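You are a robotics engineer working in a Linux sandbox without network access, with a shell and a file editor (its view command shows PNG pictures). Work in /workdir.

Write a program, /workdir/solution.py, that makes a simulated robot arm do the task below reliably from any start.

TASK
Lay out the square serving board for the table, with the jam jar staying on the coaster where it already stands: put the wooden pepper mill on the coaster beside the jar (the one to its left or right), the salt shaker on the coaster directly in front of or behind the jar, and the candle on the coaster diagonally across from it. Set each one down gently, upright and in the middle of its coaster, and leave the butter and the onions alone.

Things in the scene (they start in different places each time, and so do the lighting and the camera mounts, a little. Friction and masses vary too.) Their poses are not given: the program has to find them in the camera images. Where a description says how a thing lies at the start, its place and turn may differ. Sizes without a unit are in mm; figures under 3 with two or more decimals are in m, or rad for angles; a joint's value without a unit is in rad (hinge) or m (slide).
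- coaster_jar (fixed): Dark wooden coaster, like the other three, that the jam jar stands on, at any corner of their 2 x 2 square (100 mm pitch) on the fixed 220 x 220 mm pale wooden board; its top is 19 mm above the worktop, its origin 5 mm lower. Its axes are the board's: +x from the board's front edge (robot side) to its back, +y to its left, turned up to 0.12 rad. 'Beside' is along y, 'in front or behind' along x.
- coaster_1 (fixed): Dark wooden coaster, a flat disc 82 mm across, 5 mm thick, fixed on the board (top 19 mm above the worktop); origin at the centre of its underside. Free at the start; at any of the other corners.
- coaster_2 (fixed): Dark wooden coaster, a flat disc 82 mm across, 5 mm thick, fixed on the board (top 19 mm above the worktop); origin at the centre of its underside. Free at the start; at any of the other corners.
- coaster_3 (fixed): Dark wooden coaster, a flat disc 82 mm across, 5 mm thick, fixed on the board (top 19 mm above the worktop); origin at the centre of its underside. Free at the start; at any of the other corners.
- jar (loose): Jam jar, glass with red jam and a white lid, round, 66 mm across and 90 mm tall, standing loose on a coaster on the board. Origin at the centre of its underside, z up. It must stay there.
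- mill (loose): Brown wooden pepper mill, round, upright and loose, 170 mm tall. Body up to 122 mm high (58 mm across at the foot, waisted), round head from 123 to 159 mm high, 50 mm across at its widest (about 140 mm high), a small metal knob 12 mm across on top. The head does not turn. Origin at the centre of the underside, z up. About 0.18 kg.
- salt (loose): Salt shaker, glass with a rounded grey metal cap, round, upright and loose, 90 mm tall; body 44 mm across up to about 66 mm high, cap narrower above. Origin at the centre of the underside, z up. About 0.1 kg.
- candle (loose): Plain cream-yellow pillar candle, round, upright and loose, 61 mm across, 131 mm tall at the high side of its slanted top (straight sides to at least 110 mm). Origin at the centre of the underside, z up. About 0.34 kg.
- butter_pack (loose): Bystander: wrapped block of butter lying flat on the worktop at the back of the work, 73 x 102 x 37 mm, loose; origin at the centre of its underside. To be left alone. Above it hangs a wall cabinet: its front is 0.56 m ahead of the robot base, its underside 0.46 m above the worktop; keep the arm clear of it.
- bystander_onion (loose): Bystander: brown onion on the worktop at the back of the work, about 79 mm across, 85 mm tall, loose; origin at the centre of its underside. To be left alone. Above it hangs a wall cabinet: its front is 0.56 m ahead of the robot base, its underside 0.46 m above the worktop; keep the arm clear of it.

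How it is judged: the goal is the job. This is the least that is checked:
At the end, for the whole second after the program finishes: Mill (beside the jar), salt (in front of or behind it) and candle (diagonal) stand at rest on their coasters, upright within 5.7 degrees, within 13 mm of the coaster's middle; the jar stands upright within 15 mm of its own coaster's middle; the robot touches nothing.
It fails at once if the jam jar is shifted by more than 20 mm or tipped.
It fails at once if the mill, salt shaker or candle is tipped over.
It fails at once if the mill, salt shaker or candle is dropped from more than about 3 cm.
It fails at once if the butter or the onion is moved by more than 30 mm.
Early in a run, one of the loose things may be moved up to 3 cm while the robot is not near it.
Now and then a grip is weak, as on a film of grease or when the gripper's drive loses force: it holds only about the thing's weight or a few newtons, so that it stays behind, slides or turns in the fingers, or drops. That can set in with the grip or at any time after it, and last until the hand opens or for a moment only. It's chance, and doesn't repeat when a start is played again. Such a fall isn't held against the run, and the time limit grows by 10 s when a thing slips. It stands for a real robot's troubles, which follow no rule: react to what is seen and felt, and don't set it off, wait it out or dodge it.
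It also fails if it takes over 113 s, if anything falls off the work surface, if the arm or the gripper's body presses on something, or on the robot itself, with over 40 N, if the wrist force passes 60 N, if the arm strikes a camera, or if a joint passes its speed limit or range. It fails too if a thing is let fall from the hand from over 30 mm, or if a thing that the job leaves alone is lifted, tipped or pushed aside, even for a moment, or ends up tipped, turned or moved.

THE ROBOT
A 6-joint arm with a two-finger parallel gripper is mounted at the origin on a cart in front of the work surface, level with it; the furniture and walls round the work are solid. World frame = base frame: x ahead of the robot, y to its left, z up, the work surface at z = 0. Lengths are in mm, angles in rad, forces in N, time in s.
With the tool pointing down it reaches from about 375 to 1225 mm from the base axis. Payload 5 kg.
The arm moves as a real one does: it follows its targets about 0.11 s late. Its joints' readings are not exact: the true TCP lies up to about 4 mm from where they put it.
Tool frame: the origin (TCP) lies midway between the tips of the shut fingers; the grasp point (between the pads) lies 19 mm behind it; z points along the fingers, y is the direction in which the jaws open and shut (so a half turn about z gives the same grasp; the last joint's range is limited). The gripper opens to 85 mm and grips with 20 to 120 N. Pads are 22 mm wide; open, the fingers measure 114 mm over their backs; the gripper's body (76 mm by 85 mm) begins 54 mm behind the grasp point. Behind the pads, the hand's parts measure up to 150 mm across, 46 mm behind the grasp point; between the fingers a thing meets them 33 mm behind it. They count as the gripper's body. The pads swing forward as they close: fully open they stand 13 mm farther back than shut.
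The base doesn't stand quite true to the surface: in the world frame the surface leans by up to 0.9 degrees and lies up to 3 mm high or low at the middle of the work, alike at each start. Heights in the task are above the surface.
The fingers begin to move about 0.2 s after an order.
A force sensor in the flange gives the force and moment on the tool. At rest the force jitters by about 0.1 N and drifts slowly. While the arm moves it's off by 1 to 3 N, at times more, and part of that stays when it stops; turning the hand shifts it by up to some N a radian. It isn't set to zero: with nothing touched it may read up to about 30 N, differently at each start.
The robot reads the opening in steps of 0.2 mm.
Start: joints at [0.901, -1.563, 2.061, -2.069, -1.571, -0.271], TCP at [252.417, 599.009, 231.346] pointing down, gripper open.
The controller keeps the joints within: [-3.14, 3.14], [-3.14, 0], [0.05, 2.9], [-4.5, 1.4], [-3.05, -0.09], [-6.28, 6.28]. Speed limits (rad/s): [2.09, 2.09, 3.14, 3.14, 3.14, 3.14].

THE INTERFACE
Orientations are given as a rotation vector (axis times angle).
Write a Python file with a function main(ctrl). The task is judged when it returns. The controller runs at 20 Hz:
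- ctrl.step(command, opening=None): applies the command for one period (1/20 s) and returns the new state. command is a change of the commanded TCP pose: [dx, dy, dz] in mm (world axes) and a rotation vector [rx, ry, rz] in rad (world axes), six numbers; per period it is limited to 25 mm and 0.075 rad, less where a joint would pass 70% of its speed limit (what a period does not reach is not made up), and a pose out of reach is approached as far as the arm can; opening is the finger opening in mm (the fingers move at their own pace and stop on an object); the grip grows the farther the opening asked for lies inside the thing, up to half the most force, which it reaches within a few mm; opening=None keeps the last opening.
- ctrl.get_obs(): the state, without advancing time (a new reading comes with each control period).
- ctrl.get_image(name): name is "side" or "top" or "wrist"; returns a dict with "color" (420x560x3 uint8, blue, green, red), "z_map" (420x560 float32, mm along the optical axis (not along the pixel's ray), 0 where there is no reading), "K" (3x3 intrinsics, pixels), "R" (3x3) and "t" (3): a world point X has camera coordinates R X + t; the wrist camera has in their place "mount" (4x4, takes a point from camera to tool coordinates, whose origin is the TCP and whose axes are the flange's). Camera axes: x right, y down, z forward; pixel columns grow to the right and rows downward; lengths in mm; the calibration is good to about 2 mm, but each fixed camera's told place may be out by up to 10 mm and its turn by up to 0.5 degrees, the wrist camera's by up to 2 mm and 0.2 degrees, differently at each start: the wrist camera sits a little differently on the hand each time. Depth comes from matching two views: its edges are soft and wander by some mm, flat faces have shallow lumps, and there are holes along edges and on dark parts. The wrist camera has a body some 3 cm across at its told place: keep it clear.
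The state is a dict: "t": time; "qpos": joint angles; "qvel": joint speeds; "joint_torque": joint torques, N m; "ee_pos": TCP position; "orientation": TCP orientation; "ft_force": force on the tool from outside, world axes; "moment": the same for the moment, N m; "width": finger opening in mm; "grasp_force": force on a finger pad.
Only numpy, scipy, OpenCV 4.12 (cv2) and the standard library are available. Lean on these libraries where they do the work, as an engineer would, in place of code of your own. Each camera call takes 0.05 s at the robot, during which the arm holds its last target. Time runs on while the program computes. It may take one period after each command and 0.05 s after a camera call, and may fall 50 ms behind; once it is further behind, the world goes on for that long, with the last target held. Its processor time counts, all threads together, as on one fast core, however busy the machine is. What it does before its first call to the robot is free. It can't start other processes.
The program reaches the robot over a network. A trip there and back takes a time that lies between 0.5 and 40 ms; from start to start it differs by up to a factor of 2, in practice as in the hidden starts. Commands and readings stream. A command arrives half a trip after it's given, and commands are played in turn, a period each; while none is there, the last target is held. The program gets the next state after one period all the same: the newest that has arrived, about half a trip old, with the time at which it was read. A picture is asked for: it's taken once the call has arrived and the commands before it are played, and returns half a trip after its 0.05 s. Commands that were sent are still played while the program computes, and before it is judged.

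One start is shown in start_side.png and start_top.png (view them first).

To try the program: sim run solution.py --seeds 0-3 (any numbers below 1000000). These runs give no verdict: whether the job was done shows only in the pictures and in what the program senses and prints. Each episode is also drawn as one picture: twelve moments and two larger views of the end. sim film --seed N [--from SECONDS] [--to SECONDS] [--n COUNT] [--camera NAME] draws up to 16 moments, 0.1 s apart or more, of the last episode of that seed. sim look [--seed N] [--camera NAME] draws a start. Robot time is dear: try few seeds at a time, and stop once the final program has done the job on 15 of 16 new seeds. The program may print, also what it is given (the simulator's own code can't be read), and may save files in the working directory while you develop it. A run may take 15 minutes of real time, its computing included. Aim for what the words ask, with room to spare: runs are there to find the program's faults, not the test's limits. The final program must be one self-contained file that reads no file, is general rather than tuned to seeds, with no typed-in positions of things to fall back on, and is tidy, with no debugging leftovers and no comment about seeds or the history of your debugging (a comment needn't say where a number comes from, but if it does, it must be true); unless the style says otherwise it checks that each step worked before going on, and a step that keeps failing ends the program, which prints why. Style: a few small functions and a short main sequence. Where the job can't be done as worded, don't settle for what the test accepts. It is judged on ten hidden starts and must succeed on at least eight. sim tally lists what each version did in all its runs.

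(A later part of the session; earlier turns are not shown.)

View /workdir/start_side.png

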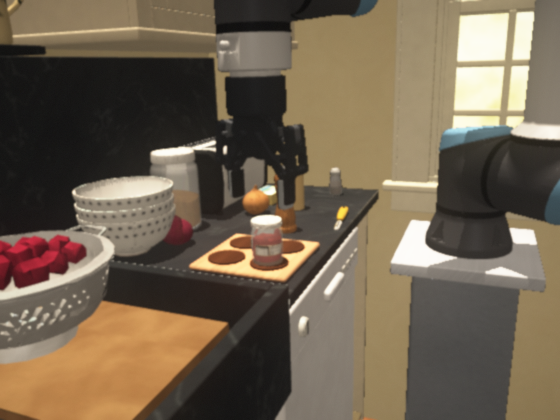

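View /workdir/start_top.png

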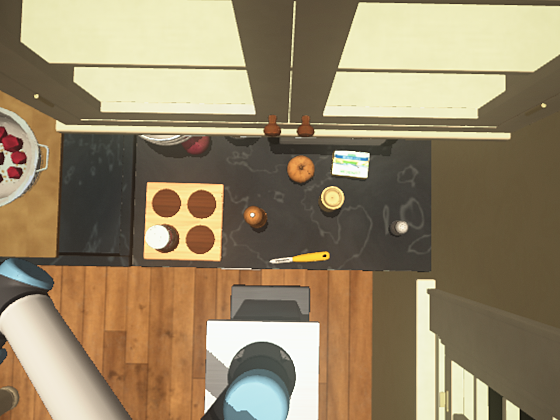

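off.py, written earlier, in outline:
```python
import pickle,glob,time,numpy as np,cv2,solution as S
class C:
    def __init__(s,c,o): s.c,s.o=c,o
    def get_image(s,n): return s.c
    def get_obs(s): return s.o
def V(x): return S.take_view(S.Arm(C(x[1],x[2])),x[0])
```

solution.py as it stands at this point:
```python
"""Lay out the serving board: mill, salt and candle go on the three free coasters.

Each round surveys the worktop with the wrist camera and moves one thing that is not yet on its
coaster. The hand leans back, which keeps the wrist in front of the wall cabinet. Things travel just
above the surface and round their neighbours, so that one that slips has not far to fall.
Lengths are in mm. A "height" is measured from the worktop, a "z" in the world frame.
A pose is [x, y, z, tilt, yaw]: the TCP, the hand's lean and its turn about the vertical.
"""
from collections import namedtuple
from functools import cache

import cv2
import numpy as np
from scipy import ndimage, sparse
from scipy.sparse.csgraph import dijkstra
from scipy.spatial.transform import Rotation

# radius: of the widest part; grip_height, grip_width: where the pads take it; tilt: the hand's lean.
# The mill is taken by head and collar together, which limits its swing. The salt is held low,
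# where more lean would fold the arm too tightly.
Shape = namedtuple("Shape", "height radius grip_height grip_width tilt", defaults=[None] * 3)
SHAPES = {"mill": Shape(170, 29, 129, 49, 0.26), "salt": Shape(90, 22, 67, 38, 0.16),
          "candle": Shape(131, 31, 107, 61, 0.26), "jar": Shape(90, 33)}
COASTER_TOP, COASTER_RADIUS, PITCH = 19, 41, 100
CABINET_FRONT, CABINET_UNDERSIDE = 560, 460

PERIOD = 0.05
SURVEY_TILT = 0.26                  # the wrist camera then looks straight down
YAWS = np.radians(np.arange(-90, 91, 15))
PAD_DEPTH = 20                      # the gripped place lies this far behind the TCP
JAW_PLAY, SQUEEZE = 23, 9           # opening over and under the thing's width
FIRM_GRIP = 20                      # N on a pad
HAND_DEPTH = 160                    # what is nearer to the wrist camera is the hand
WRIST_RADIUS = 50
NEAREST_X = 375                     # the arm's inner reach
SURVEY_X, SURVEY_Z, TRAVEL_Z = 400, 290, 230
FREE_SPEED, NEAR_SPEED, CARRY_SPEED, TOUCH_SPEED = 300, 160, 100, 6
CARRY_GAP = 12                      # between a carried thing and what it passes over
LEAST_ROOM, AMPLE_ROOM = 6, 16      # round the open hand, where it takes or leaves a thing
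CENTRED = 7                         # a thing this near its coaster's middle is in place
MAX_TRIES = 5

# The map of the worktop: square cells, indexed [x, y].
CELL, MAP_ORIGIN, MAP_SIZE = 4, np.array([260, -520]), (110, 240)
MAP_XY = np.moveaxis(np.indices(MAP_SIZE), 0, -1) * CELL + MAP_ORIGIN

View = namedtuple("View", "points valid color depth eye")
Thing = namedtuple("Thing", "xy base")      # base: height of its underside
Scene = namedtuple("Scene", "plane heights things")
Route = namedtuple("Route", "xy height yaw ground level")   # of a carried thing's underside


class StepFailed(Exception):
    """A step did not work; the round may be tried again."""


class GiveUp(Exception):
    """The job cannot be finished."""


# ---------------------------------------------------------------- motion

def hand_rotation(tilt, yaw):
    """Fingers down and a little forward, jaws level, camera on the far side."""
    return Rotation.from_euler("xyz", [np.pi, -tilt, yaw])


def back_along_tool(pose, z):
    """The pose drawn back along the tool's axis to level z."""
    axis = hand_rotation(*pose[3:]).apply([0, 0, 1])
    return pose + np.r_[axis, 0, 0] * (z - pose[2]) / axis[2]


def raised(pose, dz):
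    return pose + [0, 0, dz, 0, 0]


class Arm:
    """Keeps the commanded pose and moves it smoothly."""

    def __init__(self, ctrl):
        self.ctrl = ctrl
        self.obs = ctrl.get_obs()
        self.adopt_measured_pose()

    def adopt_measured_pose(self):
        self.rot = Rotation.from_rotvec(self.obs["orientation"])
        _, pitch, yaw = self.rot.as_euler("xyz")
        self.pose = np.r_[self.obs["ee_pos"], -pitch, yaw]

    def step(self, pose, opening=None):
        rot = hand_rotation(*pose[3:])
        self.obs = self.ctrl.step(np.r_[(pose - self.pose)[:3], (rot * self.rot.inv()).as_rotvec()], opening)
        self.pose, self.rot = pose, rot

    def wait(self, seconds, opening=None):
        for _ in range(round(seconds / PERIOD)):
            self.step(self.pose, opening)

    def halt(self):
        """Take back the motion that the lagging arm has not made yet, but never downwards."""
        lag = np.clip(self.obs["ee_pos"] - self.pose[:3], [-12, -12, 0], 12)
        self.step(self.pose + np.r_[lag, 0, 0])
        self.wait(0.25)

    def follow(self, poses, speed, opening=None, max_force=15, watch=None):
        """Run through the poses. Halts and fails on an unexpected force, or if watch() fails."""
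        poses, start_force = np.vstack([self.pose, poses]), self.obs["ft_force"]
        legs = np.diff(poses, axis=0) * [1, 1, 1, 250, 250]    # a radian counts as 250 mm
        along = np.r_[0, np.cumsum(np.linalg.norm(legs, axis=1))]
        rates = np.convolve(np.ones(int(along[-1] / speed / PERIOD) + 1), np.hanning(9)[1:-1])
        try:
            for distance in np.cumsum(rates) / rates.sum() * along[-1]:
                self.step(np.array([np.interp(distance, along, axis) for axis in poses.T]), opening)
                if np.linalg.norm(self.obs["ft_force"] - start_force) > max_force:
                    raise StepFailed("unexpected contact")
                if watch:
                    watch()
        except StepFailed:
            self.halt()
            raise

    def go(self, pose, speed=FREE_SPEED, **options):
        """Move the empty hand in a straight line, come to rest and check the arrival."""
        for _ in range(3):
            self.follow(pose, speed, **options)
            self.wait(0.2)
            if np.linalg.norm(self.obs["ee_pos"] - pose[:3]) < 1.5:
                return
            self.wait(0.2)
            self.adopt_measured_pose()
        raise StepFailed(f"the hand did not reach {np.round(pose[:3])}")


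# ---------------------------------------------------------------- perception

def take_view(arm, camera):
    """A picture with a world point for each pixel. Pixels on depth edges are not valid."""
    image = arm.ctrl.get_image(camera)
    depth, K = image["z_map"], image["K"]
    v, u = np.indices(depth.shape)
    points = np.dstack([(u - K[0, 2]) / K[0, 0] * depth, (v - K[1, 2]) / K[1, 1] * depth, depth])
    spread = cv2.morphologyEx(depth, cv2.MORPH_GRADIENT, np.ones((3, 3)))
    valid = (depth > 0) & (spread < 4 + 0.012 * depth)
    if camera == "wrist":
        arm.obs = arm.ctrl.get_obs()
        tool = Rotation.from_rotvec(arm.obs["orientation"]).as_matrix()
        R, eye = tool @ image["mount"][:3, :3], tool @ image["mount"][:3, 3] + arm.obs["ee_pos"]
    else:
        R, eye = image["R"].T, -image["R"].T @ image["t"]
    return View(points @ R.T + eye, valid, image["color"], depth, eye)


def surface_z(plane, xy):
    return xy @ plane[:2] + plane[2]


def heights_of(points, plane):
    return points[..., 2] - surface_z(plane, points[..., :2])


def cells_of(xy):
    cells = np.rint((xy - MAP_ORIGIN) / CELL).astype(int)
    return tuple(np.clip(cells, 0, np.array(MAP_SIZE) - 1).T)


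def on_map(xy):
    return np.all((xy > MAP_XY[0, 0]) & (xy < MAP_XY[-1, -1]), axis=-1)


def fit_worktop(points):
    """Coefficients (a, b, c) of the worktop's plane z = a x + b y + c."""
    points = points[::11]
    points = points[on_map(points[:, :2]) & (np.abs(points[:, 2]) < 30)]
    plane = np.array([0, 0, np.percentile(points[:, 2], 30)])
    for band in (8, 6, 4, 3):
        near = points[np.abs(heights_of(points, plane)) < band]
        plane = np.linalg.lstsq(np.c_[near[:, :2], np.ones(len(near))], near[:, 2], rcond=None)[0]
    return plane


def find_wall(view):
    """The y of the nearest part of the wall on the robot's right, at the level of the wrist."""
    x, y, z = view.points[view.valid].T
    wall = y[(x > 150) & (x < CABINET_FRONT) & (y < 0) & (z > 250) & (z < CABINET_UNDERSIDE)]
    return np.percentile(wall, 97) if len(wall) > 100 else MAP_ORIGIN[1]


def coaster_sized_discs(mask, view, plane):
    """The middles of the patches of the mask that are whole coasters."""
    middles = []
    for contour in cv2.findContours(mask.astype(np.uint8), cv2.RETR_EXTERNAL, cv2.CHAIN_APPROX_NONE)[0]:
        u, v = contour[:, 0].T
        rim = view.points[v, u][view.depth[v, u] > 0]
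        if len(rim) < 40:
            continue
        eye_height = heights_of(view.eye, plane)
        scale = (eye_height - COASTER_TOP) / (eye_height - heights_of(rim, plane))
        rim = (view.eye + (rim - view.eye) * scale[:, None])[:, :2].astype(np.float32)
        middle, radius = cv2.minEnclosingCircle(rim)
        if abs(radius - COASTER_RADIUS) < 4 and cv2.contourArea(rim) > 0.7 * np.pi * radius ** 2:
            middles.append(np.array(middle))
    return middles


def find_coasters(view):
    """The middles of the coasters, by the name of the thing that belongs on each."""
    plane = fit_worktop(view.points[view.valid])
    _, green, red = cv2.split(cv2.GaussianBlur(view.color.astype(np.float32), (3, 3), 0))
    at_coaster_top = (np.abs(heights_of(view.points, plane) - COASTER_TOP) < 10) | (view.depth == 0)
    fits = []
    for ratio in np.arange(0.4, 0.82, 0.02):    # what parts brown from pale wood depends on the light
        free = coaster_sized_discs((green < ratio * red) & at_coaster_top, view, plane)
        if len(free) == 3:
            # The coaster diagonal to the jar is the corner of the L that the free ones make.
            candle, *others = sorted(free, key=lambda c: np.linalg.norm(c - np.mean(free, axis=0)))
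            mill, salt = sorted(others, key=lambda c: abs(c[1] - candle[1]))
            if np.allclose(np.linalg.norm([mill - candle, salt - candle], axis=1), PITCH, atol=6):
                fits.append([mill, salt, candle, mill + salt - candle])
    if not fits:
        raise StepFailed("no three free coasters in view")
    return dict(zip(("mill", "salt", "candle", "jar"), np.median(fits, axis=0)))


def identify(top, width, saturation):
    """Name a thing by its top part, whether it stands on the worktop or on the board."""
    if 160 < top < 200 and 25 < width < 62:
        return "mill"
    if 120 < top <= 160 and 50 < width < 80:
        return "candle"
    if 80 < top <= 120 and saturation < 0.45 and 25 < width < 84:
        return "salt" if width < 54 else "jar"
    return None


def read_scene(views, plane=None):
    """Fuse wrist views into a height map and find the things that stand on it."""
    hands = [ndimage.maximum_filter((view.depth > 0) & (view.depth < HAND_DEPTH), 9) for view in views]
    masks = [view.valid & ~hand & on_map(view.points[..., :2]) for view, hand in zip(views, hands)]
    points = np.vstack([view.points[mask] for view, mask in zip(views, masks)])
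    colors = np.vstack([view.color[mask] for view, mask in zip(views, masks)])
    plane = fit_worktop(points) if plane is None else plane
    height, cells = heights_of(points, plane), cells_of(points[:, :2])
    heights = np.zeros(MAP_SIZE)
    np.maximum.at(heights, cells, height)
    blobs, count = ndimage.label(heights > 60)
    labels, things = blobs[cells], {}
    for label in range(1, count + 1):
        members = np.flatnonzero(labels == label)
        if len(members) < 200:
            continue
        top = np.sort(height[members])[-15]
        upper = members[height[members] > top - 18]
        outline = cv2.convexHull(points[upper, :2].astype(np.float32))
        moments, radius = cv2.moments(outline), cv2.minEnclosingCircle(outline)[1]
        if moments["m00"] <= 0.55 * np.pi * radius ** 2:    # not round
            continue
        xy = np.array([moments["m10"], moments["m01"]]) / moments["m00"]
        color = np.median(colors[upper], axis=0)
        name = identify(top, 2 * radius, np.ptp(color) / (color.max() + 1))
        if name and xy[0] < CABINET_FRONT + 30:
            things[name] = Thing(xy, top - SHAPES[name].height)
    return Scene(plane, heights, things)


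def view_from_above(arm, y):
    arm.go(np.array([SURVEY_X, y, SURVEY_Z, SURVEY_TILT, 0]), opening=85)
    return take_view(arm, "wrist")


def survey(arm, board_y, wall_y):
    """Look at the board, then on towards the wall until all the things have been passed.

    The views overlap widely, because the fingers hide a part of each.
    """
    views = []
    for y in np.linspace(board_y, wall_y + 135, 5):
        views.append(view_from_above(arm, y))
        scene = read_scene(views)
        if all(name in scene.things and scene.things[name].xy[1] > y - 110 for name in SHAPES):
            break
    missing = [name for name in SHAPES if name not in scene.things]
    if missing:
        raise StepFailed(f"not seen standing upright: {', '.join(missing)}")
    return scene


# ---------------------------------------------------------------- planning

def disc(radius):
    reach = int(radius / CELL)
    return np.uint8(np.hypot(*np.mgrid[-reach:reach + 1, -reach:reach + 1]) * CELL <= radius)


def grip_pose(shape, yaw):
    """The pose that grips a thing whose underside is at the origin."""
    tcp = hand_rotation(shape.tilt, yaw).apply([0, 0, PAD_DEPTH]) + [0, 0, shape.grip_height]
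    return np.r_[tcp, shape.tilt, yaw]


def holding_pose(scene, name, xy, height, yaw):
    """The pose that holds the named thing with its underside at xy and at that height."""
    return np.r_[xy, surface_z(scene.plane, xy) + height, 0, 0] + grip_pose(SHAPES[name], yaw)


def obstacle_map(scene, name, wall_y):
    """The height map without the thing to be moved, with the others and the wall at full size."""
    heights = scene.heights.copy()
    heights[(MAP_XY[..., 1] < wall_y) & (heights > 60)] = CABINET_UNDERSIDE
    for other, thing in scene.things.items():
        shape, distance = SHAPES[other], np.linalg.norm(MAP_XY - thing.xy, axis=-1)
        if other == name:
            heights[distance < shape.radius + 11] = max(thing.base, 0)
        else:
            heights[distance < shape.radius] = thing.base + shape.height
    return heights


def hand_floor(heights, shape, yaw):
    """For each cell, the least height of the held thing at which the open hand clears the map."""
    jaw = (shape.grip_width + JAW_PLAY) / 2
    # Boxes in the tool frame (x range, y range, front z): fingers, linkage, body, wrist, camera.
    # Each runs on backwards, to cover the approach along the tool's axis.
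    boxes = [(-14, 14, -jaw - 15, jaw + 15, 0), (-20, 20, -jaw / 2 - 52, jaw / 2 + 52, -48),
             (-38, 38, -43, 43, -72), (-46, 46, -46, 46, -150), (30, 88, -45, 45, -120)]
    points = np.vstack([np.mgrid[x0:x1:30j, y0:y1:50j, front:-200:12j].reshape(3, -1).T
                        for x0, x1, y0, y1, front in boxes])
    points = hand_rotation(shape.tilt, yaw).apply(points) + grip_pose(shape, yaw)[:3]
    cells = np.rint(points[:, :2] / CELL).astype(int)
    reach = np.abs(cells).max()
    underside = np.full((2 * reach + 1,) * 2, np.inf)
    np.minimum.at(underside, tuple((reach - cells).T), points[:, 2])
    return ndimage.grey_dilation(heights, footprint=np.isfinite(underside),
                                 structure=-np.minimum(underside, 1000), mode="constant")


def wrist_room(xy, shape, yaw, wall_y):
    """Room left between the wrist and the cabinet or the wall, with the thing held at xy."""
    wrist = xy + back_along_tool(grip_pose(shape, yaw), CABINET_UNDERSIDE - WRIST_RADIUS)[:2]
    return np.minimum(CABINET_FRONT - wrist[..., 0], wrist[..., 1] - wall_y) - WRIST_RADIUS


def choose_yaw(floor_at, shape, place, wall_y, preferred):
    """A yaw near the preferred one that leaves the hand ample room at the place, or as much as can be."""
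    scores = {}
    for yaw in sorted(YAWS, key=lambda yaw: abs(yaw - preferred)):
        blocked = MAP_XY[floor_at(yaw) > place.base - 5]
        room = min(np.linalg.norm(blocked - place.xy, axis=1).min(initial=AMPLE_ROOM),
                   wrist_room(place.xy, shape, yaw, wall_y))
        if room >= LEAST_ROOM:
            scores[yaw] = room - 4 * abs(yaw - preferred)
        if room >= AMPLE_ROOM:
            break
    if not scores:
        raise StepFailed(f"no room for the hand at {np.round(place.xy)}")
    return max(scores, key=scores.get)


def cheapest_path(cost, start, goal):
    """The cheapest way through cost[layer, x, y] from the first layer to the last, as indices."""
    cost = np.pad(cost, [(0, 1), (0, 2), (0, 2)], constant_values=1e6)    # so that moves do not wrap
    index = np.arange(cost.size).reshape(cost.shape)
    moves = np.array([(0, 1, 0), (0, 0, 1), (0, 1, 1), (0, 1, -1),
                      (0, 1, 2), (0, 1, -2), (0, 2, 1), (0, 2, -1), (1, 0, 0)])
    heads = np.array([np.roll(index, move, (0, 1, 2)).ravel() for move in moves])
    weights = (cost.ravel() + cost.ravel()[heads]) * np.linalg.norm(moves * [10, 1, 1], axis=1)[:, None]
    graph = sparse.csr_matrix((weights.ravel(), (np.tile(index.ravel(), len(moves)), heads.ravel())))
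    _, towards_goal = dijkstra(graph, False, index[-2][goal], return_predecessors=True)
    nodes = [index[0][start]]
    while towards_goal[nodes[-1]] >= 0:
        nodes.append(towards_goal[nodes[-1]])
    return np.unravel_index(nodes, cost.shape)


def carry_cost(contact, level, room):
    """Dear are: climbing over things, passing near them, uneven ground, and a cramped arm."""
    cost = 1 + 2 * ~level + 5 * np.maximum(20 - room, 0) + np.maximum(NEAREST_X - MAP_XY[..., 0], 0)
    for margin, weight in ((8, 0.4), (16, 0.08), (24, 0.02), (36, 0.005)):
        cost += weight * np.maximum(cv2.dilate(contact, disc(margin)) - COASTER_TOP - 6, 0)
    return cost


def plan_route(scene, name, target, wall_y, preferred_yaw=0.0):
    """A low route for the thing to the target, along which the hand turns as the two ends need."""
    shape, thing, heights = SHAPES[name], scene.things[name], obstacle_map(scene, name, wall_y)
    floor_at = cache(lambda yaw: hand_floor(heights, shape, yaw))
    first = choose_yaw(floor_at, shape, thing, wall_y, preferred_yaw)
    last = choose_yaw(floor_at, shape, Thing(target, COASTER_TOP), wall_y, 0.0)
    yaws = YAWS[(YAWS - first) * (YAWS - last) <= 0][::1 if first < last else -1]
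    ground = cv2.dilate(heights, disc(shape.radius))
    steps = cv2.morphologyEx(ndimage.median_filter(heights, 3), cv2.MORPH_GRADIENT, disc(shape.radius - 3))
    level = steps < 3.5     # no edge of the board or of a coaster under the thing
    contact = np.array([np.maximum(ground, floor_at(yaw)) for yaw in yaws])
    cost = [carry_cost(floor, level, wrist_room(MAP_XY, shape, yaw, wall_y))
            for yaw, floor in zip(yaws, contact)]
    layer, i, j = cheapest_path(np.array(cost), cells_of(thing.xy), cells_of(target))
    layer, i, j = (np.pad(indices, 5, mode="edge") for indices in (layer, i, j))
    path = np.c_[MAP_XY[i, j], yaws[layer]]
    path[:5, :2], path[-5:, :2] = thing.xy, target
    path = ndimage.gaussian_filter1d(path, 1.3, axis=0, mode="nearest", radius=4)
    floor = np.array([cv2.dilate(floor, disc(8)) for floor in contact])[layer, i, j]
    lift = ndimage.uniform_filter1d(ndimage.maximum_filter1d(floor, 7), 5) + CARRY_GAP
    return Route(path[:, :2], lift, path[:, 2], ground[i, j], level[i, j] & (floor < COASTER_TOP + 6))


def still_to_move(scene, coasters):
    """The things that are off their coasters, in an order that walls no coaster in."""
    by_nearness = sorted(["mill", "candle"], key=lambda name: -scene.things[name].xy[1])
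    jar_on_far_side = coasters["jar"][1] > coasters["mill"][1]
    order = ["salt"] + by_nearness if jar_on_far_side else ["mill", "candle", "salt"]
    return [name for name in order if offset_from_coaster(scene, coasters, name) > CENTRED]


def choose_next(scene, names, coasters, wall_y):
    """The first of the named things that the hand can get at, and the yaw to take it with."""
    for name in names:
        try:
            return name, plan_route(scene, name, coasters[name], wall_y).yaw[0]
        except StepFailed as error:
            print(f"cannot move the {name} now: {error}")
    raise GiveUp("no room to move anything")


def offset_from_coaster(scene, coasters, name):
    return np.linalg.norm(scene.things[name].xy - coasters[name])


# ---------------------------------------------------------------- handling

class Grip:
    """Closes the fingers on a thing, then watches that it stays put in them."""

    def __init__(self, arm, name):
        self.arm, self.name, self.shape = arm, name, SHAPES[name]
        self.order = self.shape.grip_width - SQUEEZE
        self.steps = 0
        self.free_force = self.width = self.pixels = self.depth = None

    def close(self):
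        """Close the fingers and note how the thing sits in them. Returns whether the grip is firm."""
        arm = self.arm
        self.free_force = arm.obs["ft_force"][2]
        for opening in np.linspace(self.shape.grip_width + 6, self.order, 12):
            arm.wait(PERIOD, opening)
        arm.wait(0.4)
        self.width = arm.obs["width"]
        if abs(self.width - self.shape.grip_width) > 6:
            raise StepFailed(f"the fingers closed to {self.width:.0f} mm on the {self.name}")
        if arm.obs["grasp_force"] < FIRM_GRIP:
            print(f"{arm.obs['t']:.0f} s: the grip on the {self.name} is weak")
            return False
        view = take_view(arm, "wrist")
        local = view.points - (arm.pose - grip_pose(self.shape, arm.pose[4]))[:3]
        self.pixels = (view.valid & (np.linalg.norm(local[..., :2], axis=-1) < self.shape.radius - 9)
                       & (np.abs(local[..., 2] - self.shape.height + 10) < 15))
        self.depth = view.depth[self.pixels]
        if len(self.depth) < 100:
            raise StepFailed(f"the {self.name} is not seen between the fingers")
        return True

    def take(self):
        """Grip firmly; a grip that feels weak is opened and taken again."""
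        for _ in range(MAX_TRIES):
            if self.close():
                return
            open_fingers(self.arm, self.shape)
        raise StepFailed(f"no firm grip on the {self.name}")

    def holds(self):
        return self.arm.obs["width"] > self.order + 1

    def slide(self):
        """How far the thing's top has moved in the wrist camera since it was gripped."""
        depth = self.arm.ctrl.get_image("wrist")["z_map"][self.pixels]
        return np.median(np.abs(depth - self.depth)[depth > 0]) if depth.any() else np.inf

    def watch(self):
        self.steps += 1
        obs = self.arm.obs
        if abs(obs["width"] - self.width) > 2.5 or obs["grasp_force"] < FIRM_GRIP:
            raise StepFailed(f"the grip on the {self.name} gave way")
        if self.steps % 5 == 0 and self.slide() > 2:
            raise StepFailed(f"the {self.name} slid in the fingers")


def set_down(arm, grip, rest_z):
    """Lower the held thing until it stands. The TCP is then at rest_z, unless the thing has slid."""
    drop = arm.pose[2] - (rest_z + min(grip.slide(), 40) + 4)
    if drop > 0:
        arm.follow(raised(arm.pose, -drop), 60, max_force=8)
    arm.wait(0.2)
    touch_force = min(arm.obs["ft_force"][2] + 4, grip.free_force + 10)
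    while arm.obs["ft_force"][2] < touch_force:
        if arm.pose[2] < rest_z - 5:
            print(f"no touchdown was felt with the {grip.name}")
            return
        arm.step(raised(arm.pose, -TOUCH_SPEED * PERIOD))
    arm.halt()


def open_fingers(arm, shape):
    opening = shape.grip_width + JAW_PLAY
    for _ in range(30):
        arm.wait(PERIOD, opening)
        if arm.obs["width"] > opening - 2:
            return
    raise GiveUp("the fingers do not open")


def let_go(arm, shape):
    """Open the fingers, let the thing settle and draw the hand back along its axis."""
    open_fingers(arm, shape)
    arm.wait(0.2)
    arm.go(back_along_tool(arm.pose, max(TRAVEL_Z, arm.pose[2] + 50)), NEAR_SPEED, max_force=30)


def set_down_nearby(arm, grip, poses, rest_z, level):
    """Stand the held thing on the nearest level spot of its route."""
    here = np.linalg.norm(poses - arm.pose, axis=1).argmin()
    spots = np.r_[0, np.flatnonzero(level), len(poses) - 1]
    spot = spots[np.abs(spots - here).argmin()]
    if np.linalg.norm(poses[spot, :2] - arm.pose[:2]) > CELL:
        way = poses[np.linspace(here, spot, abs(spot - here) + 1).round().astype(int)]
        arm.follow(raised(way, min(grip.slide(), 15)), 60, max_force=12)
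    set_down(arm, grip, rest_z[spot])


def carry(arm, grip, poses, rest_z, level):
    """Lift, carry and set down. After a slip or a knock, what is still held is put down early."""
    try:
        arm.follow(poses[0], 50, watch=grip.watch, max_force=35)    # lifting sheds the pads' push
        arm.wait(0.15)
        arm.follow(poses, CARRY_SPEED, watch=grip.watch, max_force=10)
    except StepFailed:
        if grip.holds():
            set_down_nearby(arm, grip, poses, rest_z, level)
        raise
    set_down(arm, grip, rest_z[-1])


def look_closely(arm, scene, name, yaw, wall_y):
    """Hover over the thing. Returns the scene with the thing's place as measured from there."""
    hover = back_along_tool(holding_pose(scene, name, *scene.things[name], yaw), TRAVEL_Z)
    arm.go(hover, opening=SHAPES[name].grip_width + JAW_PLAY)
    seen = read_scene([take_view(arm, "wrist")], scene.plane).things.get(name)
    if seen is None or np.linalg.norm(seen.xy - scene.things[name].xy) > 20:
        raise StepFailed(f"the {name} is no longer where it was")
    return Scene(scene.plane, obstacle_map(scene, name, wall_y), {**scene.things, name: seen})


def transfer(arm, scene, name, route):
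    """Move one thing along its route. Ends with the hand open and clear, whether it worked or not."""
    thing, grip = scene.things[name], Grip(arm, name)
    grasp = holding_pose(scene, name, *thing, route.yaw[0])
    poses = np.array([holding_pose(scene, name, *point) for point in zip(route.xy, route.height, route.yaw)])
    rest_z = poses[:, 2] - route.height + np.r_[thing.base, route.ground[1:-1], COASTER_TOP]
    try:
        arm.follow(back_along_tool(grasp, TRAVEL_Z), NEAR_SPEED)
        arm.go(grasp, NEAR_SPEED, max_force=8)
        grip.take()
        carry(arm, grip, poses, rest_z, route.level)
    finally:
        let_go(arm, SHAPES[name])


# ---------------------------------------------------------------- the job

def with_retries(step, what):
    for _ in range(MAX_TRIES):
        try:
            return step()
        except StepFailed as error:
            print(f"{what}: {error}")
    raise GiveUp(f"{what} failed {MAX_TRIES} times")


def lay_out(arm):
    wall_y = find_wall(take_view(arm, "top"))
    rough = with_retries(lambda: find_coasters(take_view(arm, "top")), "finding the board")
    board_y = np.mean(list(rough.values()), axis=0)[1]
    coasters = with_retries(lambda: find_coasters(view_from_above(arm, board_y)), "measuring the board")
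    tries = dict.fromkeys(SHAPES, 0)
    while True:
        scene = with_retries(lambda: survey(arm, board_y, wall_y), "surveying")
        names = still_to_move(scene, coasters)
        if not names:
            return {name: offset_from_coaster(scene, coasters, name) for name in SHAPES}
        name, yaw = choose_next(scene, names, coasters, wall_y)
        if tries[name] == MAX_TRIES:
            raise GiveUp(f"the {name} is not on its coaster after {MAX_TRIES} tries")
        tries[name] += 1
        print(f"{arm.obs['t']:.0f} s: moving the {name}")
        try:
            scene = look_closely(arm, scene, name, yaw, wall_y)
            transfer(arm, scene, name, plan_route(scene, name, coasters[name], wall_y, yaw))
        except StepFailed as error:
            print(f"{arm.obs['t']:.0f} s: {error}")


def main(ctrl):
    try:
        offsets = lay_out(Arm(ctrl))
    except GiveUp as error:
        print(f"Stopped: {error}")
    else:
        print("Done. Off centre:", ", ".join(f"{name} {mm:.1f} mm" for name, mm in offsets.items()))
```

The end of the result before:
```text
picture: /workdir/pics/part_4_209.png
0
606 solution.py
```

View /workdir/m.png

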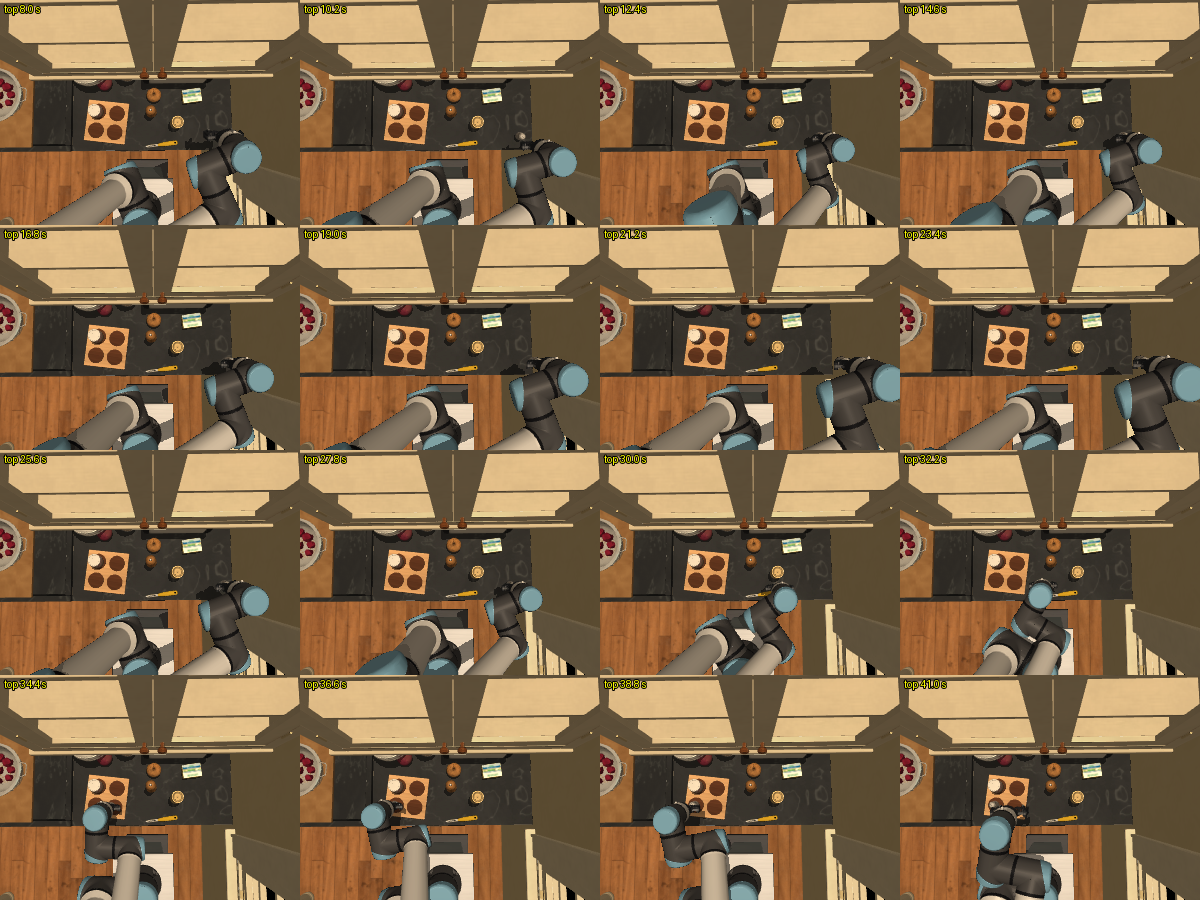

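```bash
cd /workdir; rm log_*; cat solution.py > cap.py; cat >> cap.py <<'E'

import pickle
def main(ctrl):
    arm=Arm(ctrl);wall=find_wall(take_view(arm,'top'));r=find_coasters(take_view(arm,'top'));by=np.mean(list(r.values()),0)[1]
    co=find_coasters(view_from_above(arm,by));sc=survey(arm,by,wall)
    pickle.dump((wall,co,sc.plane,sc.heights,{k:tuple(v) for k,v in sc.things.items()}),open('/workdir/sc_%d.pkl'%by,'wb'));print(wall,sc.things)
E
sim run cap.py --seeds 209 | grep -v drawn; sim run cap.py --seeds 201 | grep -v drawn
cat > off5.py <<'E'
from off import *
for f in sorted(glob.glob('sc_*')):
    wall,co,pl,H,th=pickle.load(open(f,'rb'));sc=S.Scene(pl,H,{k:S.Thing(*v) for k,v in th.items()})
    H=S.obstacle_map(sc,'salt',wall);sh=S.SHAPES['salt'];e=sc.things['salt'];print(f,wall,e,'wall cells y',S.MAP_XY[(H>400)&(S.MAP_XY[...,0]>300)][:,1].max())
    print([(round(np.degrees(y)),round(np.linalg.norm(S.MAP_XY[S.hand_floor(H,sh,y)>-5]-e.xy,axis=1).min()),round(S.wrist_room(e.xy,sh,y,wall))) for y in S.YAWS])
    try: r=S.plan_route(sc,'salt',co['salt'],wall);print(r.height.round()[:30],r.height.max(),r.yaw[0])
    except S.StepFailed as x: print(x)
E
python3 off5.py
```

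```text
seed 209: ran (8.87 s, 0.43 s of it while the program computed)
  peaks (forces smoothed over 0.04 s; joint_speed as a share of its limit): {'wrist_N': 1.75, 'joint_speed': 0.44}
  printed:
    -466.7602046784676 {'salt': Thing(xy=array([ 373.02212737, -401.01675204]), base=np.float64(-0.21120472602811446)), 'candle': Thing(xy=array([ 444.5923163 , -178.89640897]), base=np.float64(0.9414560225449122)), 'mill': Thing(xy=array([502.4890231 , -47.40443444]), base=np.float64(1.0978251412818452)), 'jar': Thing(xy=array([508.44519657, 232.30237849]), base=np.float64(21.515348755596037))}
1 run
seed 201: ran (8.81 s, 0.38 s of it while the program computed)
  peaks (forces smoothed over 0.04 s; joint_speed as a share of its limit): {'wrist_N': 1.74, 'joint_speed': 0.44}
  printed:
    -451.7136683309276 {'salt': Thing(xy=array([ 367.95321071, -374.89319353]), base=np.float64(-0.32893498344328975)), 'jar': Thing(xy=array([413.90287822, 233.5617396 ]), base=np.float64(21.479919180158618)), 'mill': Thing(xy=array([ 411.36827787, -301.04288246]), base=np.float64(0.342116295116881)), 'candle': Thing(xy=array([ 480.40484874, -158.58942692]), base=np.float64(0.7382322511116968))}
1 run
sc_180.pkl -466.7602046784676 Thing(xy=array([ 373.02212737, -401.01675204]), base=np.float64(-0.21120472602811446)) wall cells y -480
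[(-90, 7, 71), (-75, 1, 69), (-60, 1, 64), (-45, 1, 55), (-30, 3, 43), (-15, 11, 30), (0, 11, 16), (15, 3, 1), (30, 1, -12), (45, 1, -23), (60, 1, -32), (75, 1, -38), (90, 3, -40)]
[12. 13. 13. 14. 14. 15. 15. 15. 15. 16. 16. 16. 16. 16. 16. 16. 16. 16.
 16. 16. 16. 16. 16. 16. 16. 15. 15. 15. 15. 15.] 34.273609518251 0.0
sc_194.pkl -451.7136683309276 Thing(xy=array([ 367.95321071, -374.89319353]), base=np.float64(-0.32893498344328975)) wall cells y -480
[(-90, 1, 82), (-75, 1, 80), (-60, 1, 75), (-45, 1, 66), (-30, 1, 54), (-15, 1, 41), (0, 1, 27), (15, 1, 12), (30, 3, -1), (45, 11, -12), (60, 14, -21), (75, 11, -27), (90, 3, -29)]
no room for the hand at [ 368. -375.]
```

```bash
cd /workdir; python3 - <<'E'
s=open('solution.py').read()
def rep(a,b):
    global s
    assert a in s,a
    s=s.replace(a,b)
rep("LEAST_ROOM, AMPLE_ROOM =","MAX_LIFT = 130                      # enough to pass over the jar\nLEAST_ROOM, AMPLE_ROOM =")
rep('''        cost += weight * np.maximum(cv2.dilate(contact, disc(margin)) - COASTER_TOP - 6, 0)
    return cost
''','''        cost += weight * np.maximum(cv2.dilate(contact, disc(margin)) - COASTER_TOP - 6, 0)
    return cost + 1000 * (cv2.dilate(contact, disc(8)) > MAX_LIFT - CARRY_GAP)
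''')
rep('''    floor = np.array([cv2.dilate(floor, disc(8)) for floor in contact])[layer, i, j]
''','''    # The ends were checked with the yaws; everywhere else the floor includes a margin to the sides.
    at_end = np.linalg.norm(path[:, None, :2] - [thing.xy, target], axis=-1).min(axis=1) < 10
    widened = np.array([cv2.dilate(floor, disc(8)) for floor in contact])
    floor = np.where(at_end, contact[layer, i, j], widened[layer, i, j])
    if floor.max() + CARRY_GAP > MAX_LIFT:
        raise StepFailed("no low route to the coaster")
''')
rep("(30, 88, -45, 45, -120)","(30, 86, -10, 43, -120)")
open('solution.py','w').write(s)
E
cat > stress.py <<'E'
from off import *
import sys,io,contextlib
from multiprocessing import Pool
wall,co,pl,H0,th=pickle.load(open('sc_194.pkl','rb'))
XY=S.MAP_XY
H0=H0.copy()
for k in th:
    H0[np.linalg.norm(XY-th[k][0],axis=-1)<48]=0
H0[(XY[...,1]>60)&(XY[...,1]<350)&(XY[...,0]<600)]=0
def one(seed):
    g=np.random.default_rng(seed);H=H0.copy()
    c=np.array([g.uniform(430,465),g.uniform(180,245)]);a=g.uniform(-.12,.12);R=np.array([[np.cos(a),-np.sin(a)],[np.sin(a),np.cos(a)]])
    H[(np.abs((XY-c)@R)<112).all(-1)]=15
    sx,sy=g.choice([-1,1],2);C={'jar':(sx,sy),'mill':(sx,-sy),'salt':(-sx,sy),'candle':(-sx,-sy)};C={k:c+R@np.array(v)*50 for k,v in C.items()}
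    for v in C.values(): H[np.linalg.norm(XY-v,axis=-1)<42]=20
    while 1:
        P=np.array([[g.uniform(410,515),g.uniform(-90,min(35,c[1]-155))],[g.uniform(410,500),g.uniform(-230,-100)],[g.uniform(350,440),g.uniform(-404,-270)]])
        if np.linalg.norm(np.diff(P,axis=0),axis=1).min()>82 and (P[:,0]<535).all(): break
    T={n:S.Thing(p,0.) for n,p in zip(g.permutation(['mill','salt','candle']),P)};T['jar']=S.Thing(C['jar'],19.)
    out=[]
    for _ in range(3):
        sc=S.Scene(pl,H,T);sc=S.Scene(pl,S.obstacle_map(sc,None,wall),T);ns=S.still_to_move(sc,C)
        try:
            with contextlib.redirect_stdout(io.StringIO()): n,y=S.choose_next(sc,ns,C,wall)
            r=S.plan_route(sc,n,C[n],wall,y)
        except Exception as e: return seed,'FAIL',ns,{k:t.xy.round() for k,t in T.items()},out
        out.append((str(n),n!=ns[0],round(r.height.max()),round(np.linalg.norm(r.xy,axis=1).min()),round(r.xy[:,0].min()),round(r.xy[:,0].max()),round(np.linalg.norm(np.diff(r.xy,axis=0),axis=1).sum())))
        T[n]=S.Thing(C[n],19.)
    return seed,'ok',out
cv2.setNumThreads(0)
res=Pool(4).map(one,range(300));O=[o for r in res if r[1]=='ok' for o in r[2]]
print('fail',[r for r in res if r[1]!='ok']);A=np.array([o[1:] for o in O],float)
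print('reordered',A[:,0].sum(),'h>45',(A[:,1]>45).sum(),'of',len(A),'min',A.min(0),'max',A.max(0))
print([o for o in O if o[2]>70 or o[3]<370 or o[4]<340])
E
OMP_NUM_THREADS=1 python3 stress.py
```

```text
fail []
reordered 1.0 h>45 32 of 900 min [  0.  32. 369. 350. 384. 105.] max [  1. 102. 517. 507. 568. 837.]
[('salt', False, 98, 407, 361, 536, 696), ('salt', False, 98, 414, 382, 512, 691), ('salt', False, 71, 511, 389, 544, 658), ('salt', False, 86, 500, 359, 544, 685), ('mill', False, 102, 392, 361, 501, 775), ('salt', False, 75, 483, 405, 536, 457), ('mill', False, 32, 369, 368, 501, 552), ('salt', False, 86, 380, 380, 508, 800)]
```

```bash
cd /workdir; sim run solution.py --seeds 209 | grep -v drawn; sim run solution.py --seeds 300-307 | grep -v drawn
```

```text
seed 209: ran (58.81 s, 2.01 s of it while the program computed)
  peaks (forces smoothed over 0.04 s; joint_speed as a share of its limit): {'wrist_N': 11.32, 'joint_speed': 0.44}
  printed:
    7 s: moving the salt
    29 s: moving the mill
    43 s: moving the candle
    Done. Off centre: mill 0.6 mm, salt 1.8 mm, candle 0.5 mm, jar 3.2 mm
1 run
seed 300: ran (55.63 s, 1.05 s of it while the program computed)
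  peaks (forces smoothed over 0.04 s; joint_speed as a share of its limit): {'wrist_N': 9.88, 'joint_speed': 0.45}
  printed:
    6 s: moving the salt
    26 s: moving the candle
    40 s: moving the mill
    Done. Off centre: mill 1.0 mm, salt 3.9 mm, candle 0.6 mm, jar 5.4 mm
seed 301: ran (63.78 s, 1.68 s of it while the program computed)
  peaks (forces smoothed over 0.04 s; joint_speed as a share of its limit): {'wrist_N': 12.33, 'joint_speed': 0.45}
  printed:
    7 s: moving the salt
    29 s: moving the candle
    46 s: moving the mill
    Done. Off centre: mill 1.2 mm, salt 3.0 mm, candle 0.3 mm, jar 1.1 mm
seed 302: ran (65.39 s, 2.19 s of it while the program computed)
  peaks (forces smoothed over 0.04 s; joint_speed as a share of its limit): {'wrist_N': 13.48, 'joint_speed': 0.44}
  printed:
    6 s: moving the salt
    31 s: moving the mill
    48 s: moving the candle
    Done. Off centre: mill 1.3 mm, salt 3.0 mm, candle 0.5 mm, jar 3.5 mm
seed 303: ran (64.92 s, 1.93 s of it while the program computed)
  peaks (forces smoothed over 0.04 s; joint_speed as a share of its limit): {'wrist_N': 10.62, 'joint_speed': 0.45}
  printed:
    7 s: moving the salt
    30 s: moving the mill
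    47 s: moving the candle
    Done. Off centre: mill 0.9 mm, salt 2.3 mm, candle 0.9 mm, jar 1.8 mm
seed 304: ran (68.83 s, 2.38 s of it while the program computed)
  peaks (forces smoothed over 0.04 s; joint_speed as a share of its limit): {'wrist_N': 14.17, 'joint_speed': 0.47}
  printed:
    7 s: moving the mill
    29 s: moving the candle
    49 s: moving the salt
    Done. Off centre: mill 1.1 mm, salt 1.5 mm, candle 1.6 mm, jar 2.9 mm
seed 305: ran (75.23 s, 2.51 s of it while the program computed)
  peaks (forces smoothed over 0.04 s; joint_speed as a share of its limit): {'wrist_N': 13.8, 'joint_speed': 0.47}
  printed:
    surveying: not seen standing upright: salt
    14 s: moving the mill
    35 s: moving the candle
    55 s: moving the salt
    61 s: the grip on the salt is weak
    Done. Off centre: mill 1.4 mm, salt 0.4 mm, candle 2.2 mm, jar 4.1 mm
seed 306: ran (72.86 s, 1.63 s of it while the program computed)
  peaks (forces smoothed over 0.04 s; joint_speed as a share of its limit): {'wrist_N': 10.39, 'joint_speed': 0.44}
  printed:
    6 s: moving the salt
    27 s: moving the candle
    39 s: the candle slid in the fingers
    43 s: moving the candle
    57 s: moving the mill
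    Done. Off centre: mill 0.7 mm, salt 5.2 mm, candle 2.4 mm, jar 4.4 mm
seed 307: ran (62.88 s, 1.41 s of it while the program computed)
  peaks (forces smoothed over 0.04 s; joint_speed as a share of its limit): {'wrist_N': 11.73, 'joint_speed': 0.42}
  printed:
    7 s: moving the salt
    30 s: moving the candle
    35 s: the grip on the candle is weak
    48 s: moving the mill
    Done. Off centre: mill 0.4 mm, salt 3.3 mm, candle 2.7 mm, jar 2.1 mm
8 run
```

```bash
cd /workdir; sim run solution.py --seeds 308-315 | grep -v drawn; sim tally | tail -1; python3 -c "
import cv2,glob,numpy as np
ims=[]
for s in range(300,316):
    i=cv2.imread(sorted(glob.glob('pics/film_*_%d.png'%s))[-1]);a=i[675:1025,100:600].copy();cv2.putText(a,str(s),(5,25),0,.8,(0,255,255),2);ims.append(a)
cv2.imwrite('m.png',np.vstack([np.hstack(ims[k:k+4]) for k in range(0,16,4)]))"; sim film --seed 305 --from 1 --to 8 --n 12 --camera top; cp pics/part_5_305.png h.png
```

View /workdir/m.png

View /workdir/h.png

```text
seed 308: ran (61.97 s, 2.16 s of it while the program computed)
  peaks (forces smoothed over 0.04 s; joint_speed as a share of its limit): {'wrist_N': 12.79, 'joint_speed': 0.45}
  printed:
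    6 s: moving the salt
    cannot move the candle now: no room for the hand at [ 443. -141.]
    24 s: moving the mill
    29 s: the grip on the mill is weak
    47 s: moving the candle
    Done. Off centre: mill 2.6 mm, salt 0.2 mm, candle 1.3 mm, jar 4.4 mm
seed 309: ran (82.43 s, 2.34 s of it while the program computed)
  peaks (forces smoothed over 0.04 s; joint_speed as a share of its limit): {'wrist_N': 10.61, 'joint_speed': 0.42}
  printed:
    8 s: moving the salt
    20 s: the salt slid in the fingers
    26 s: moving the salt
    47 s: moving the mill
    65 s: moving the candle
    Done. Off centre: mill 1.0 mm, salt 3.1 mm, candle 1.5 mm, jar 4.5 mm
seed 310: ran (101.08 s, 5.1 s of it while the program computed)
  peaks (forces smoothed over 0.04 s; joint_speed as a share of its limit): {'wrist_N': 12.84, 'joint_speed': 0.5}
  printed:
    7 s: moving the mill
    17 s: the mill slid in the fingers
    24 s: moving the mill
    46 s: moving the candle
    65 s: moving the salt
    75 s: the salt slid in the fingers
    81 s: moving the salt
    Done. Off centre: mill 1.4 mm, salt 1.2 mm, candle 2.5 mm, jar 2.2 mm
seed 311: ran (75.6 s, 2.74 s of it while the program computed)
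  peaks (forces smoothed over 0.04 s; joint_speed as a share of its limit): {'wrist_N': 13.84, 'joint_speed': 0.42}
  printed:
    7 s: moving the salt
    12 s: the grip on the salt is weak
    31 s: moving the mill
    50 s: moving the candle
    Done. Off centre: mill 0.7 mm, salt 1.5 mm, candle 0.5 mm, jar 3.1 mm
seed 312: ran (60.59 s, 1.82 s of it while the program computed)
  peaks (forces smoothed over 0.04 s; joint_speed as a share of its limit): {'wrist_N': 11.34, 'joint_speed': 0.42}
  printed:
    6 s: moving the salt
    24 s: moving the candle
    44 s: moving the mill
    Done. Off centre: mill 0.4 mm, salt 5.3 mm, candle 1.5 mm, jar 3.4 mm
seed 313: ran (65.38 s, 3.38 s of it while the program computed)
  peaks (forces smoothed over 0.04 s; joint_speed as a share of its limit): {'wrist_N': 12.18, 'joint_speed': 0.44}
  printed:
    7 s: moving the mill
    28 s: moving the candle
    48 s: moving the salt
    Done. Off centre: mill 1.0 mm, salt 1.7 mm, candle 2.2 mm, jar 0.9 mm
seed 314: ran (60.82 s, 1.55 s of it while the program computed)
  peaks (forces smoothed over 0.04 s; joint_speed as a share of its limit): {'wrist_N': 14.89, 'joint_speed': 0.45}
  printed:
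    7 s: moving the salt
    26 s: moving the candle
    44 s: moving the mill
    Done. Off centre: mill 0.3 mm, salt 2.4 mm, candle 1.1 mm, jar 2.9 mm
seed 315: ran (63.82 s, 1.64 s of it while the program computed)
  peaks (forces smoothed over 0.04 s; joint_speed as a share of its limit): {'wrist_N': 14.32, 'joint_speed': 0.45}
  printed:
    7 s: moving the salt
    29 s: moving the mill
    46 s: moving the candle
    Done. Off centre: mill 0.6 mm, salt 2.4 mm, candle 0.4 mm, jar 4.5 mm
8 run
version 14, solution.py as it stands: 17 runs, on seeds 209,300-315; peak wrist force 15 N, highest fall 0 mm, largest shift of a thing to be left alone 0 mm
picture: /workdir/pics/part_5_305.png
```

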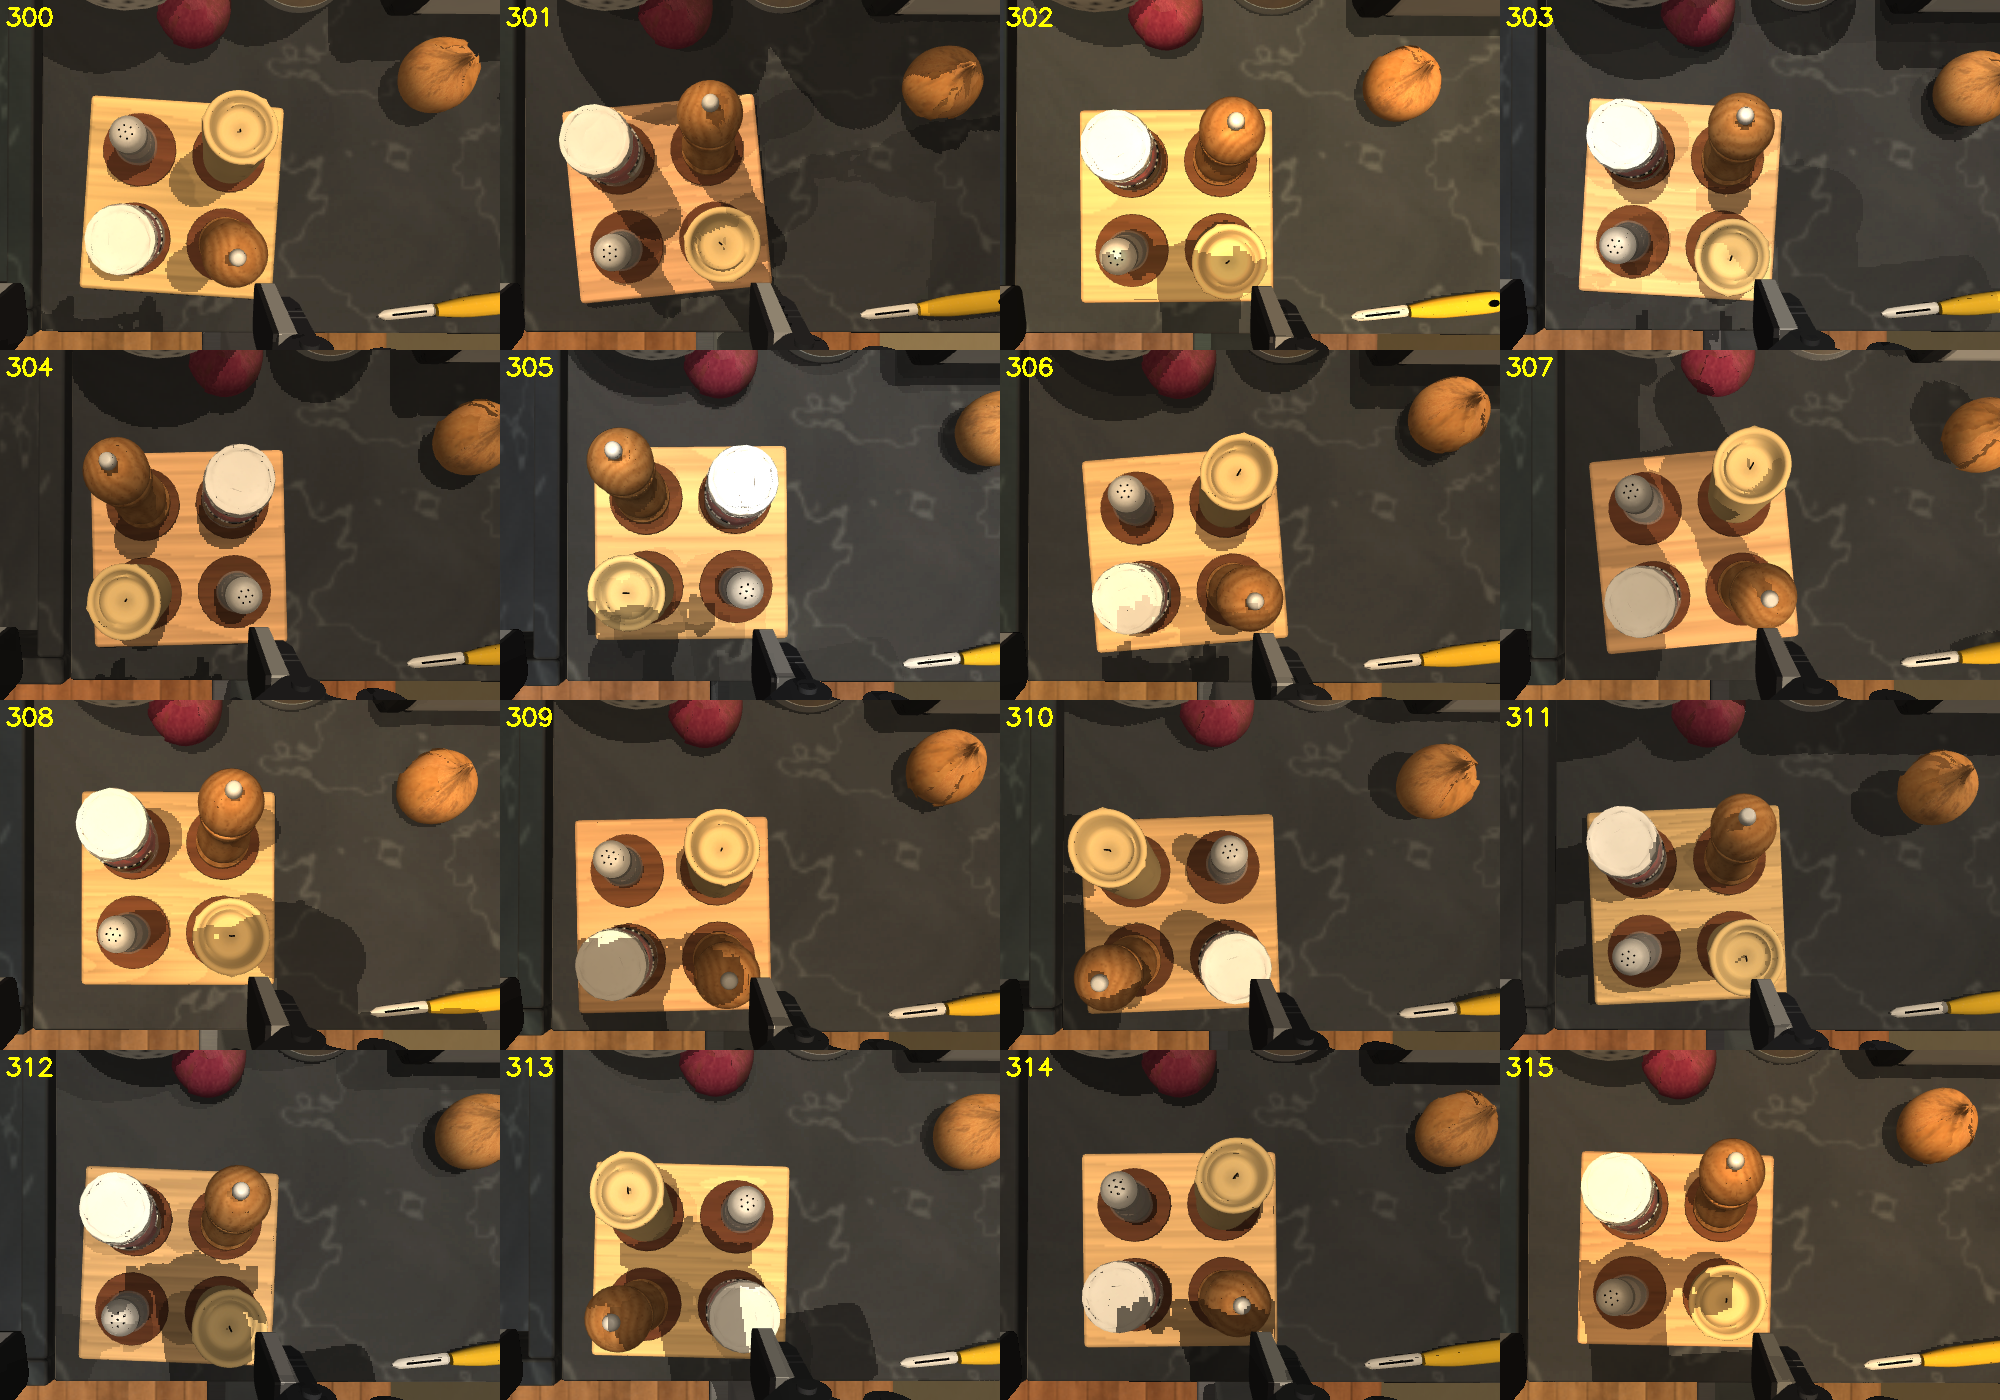

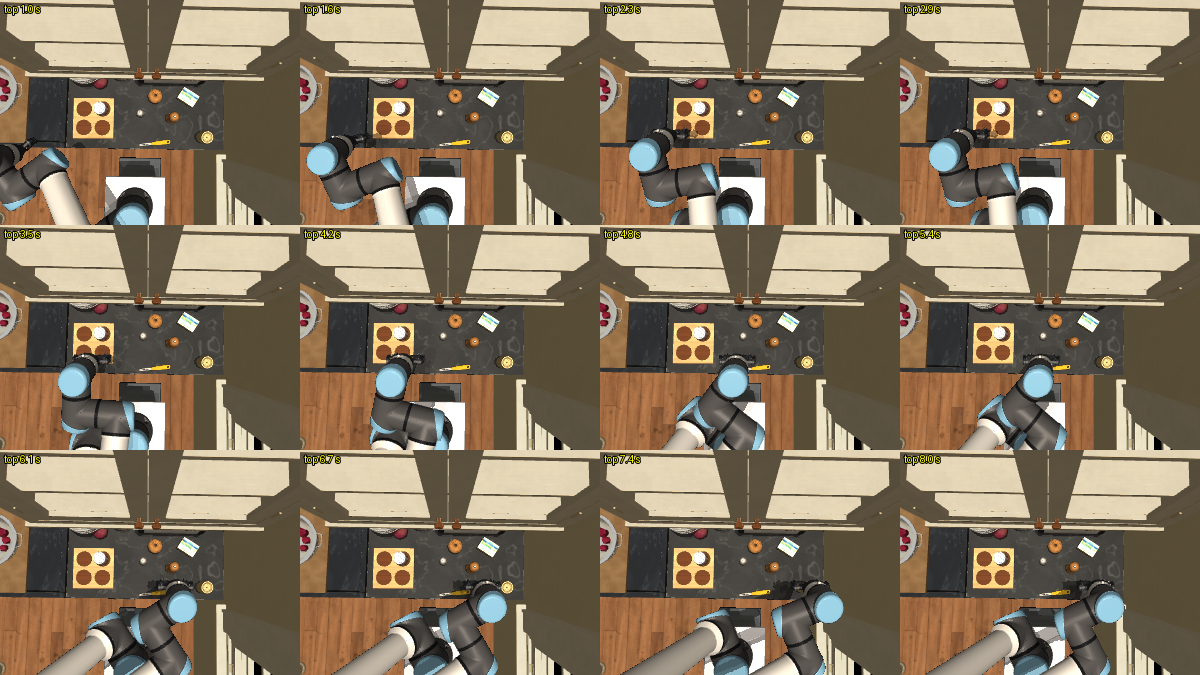

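```bash
cd /workdir; rm -rf *.pkl dbg.* inj.* wrap.txt cap.py off*.py stress.py pl.py fk.py u.py probe.py m.png h.png __pycache__; ls; sim tally | tail -1
```

```text
pics
solution.py
start_side.png
start_top.png
version 14, solution.py as it stands: 17 runs, on seeds 209,300-315; peak wrist force 15 N, highest fall 0 mm, largest shift of a thing to be left alone 0 mm
```

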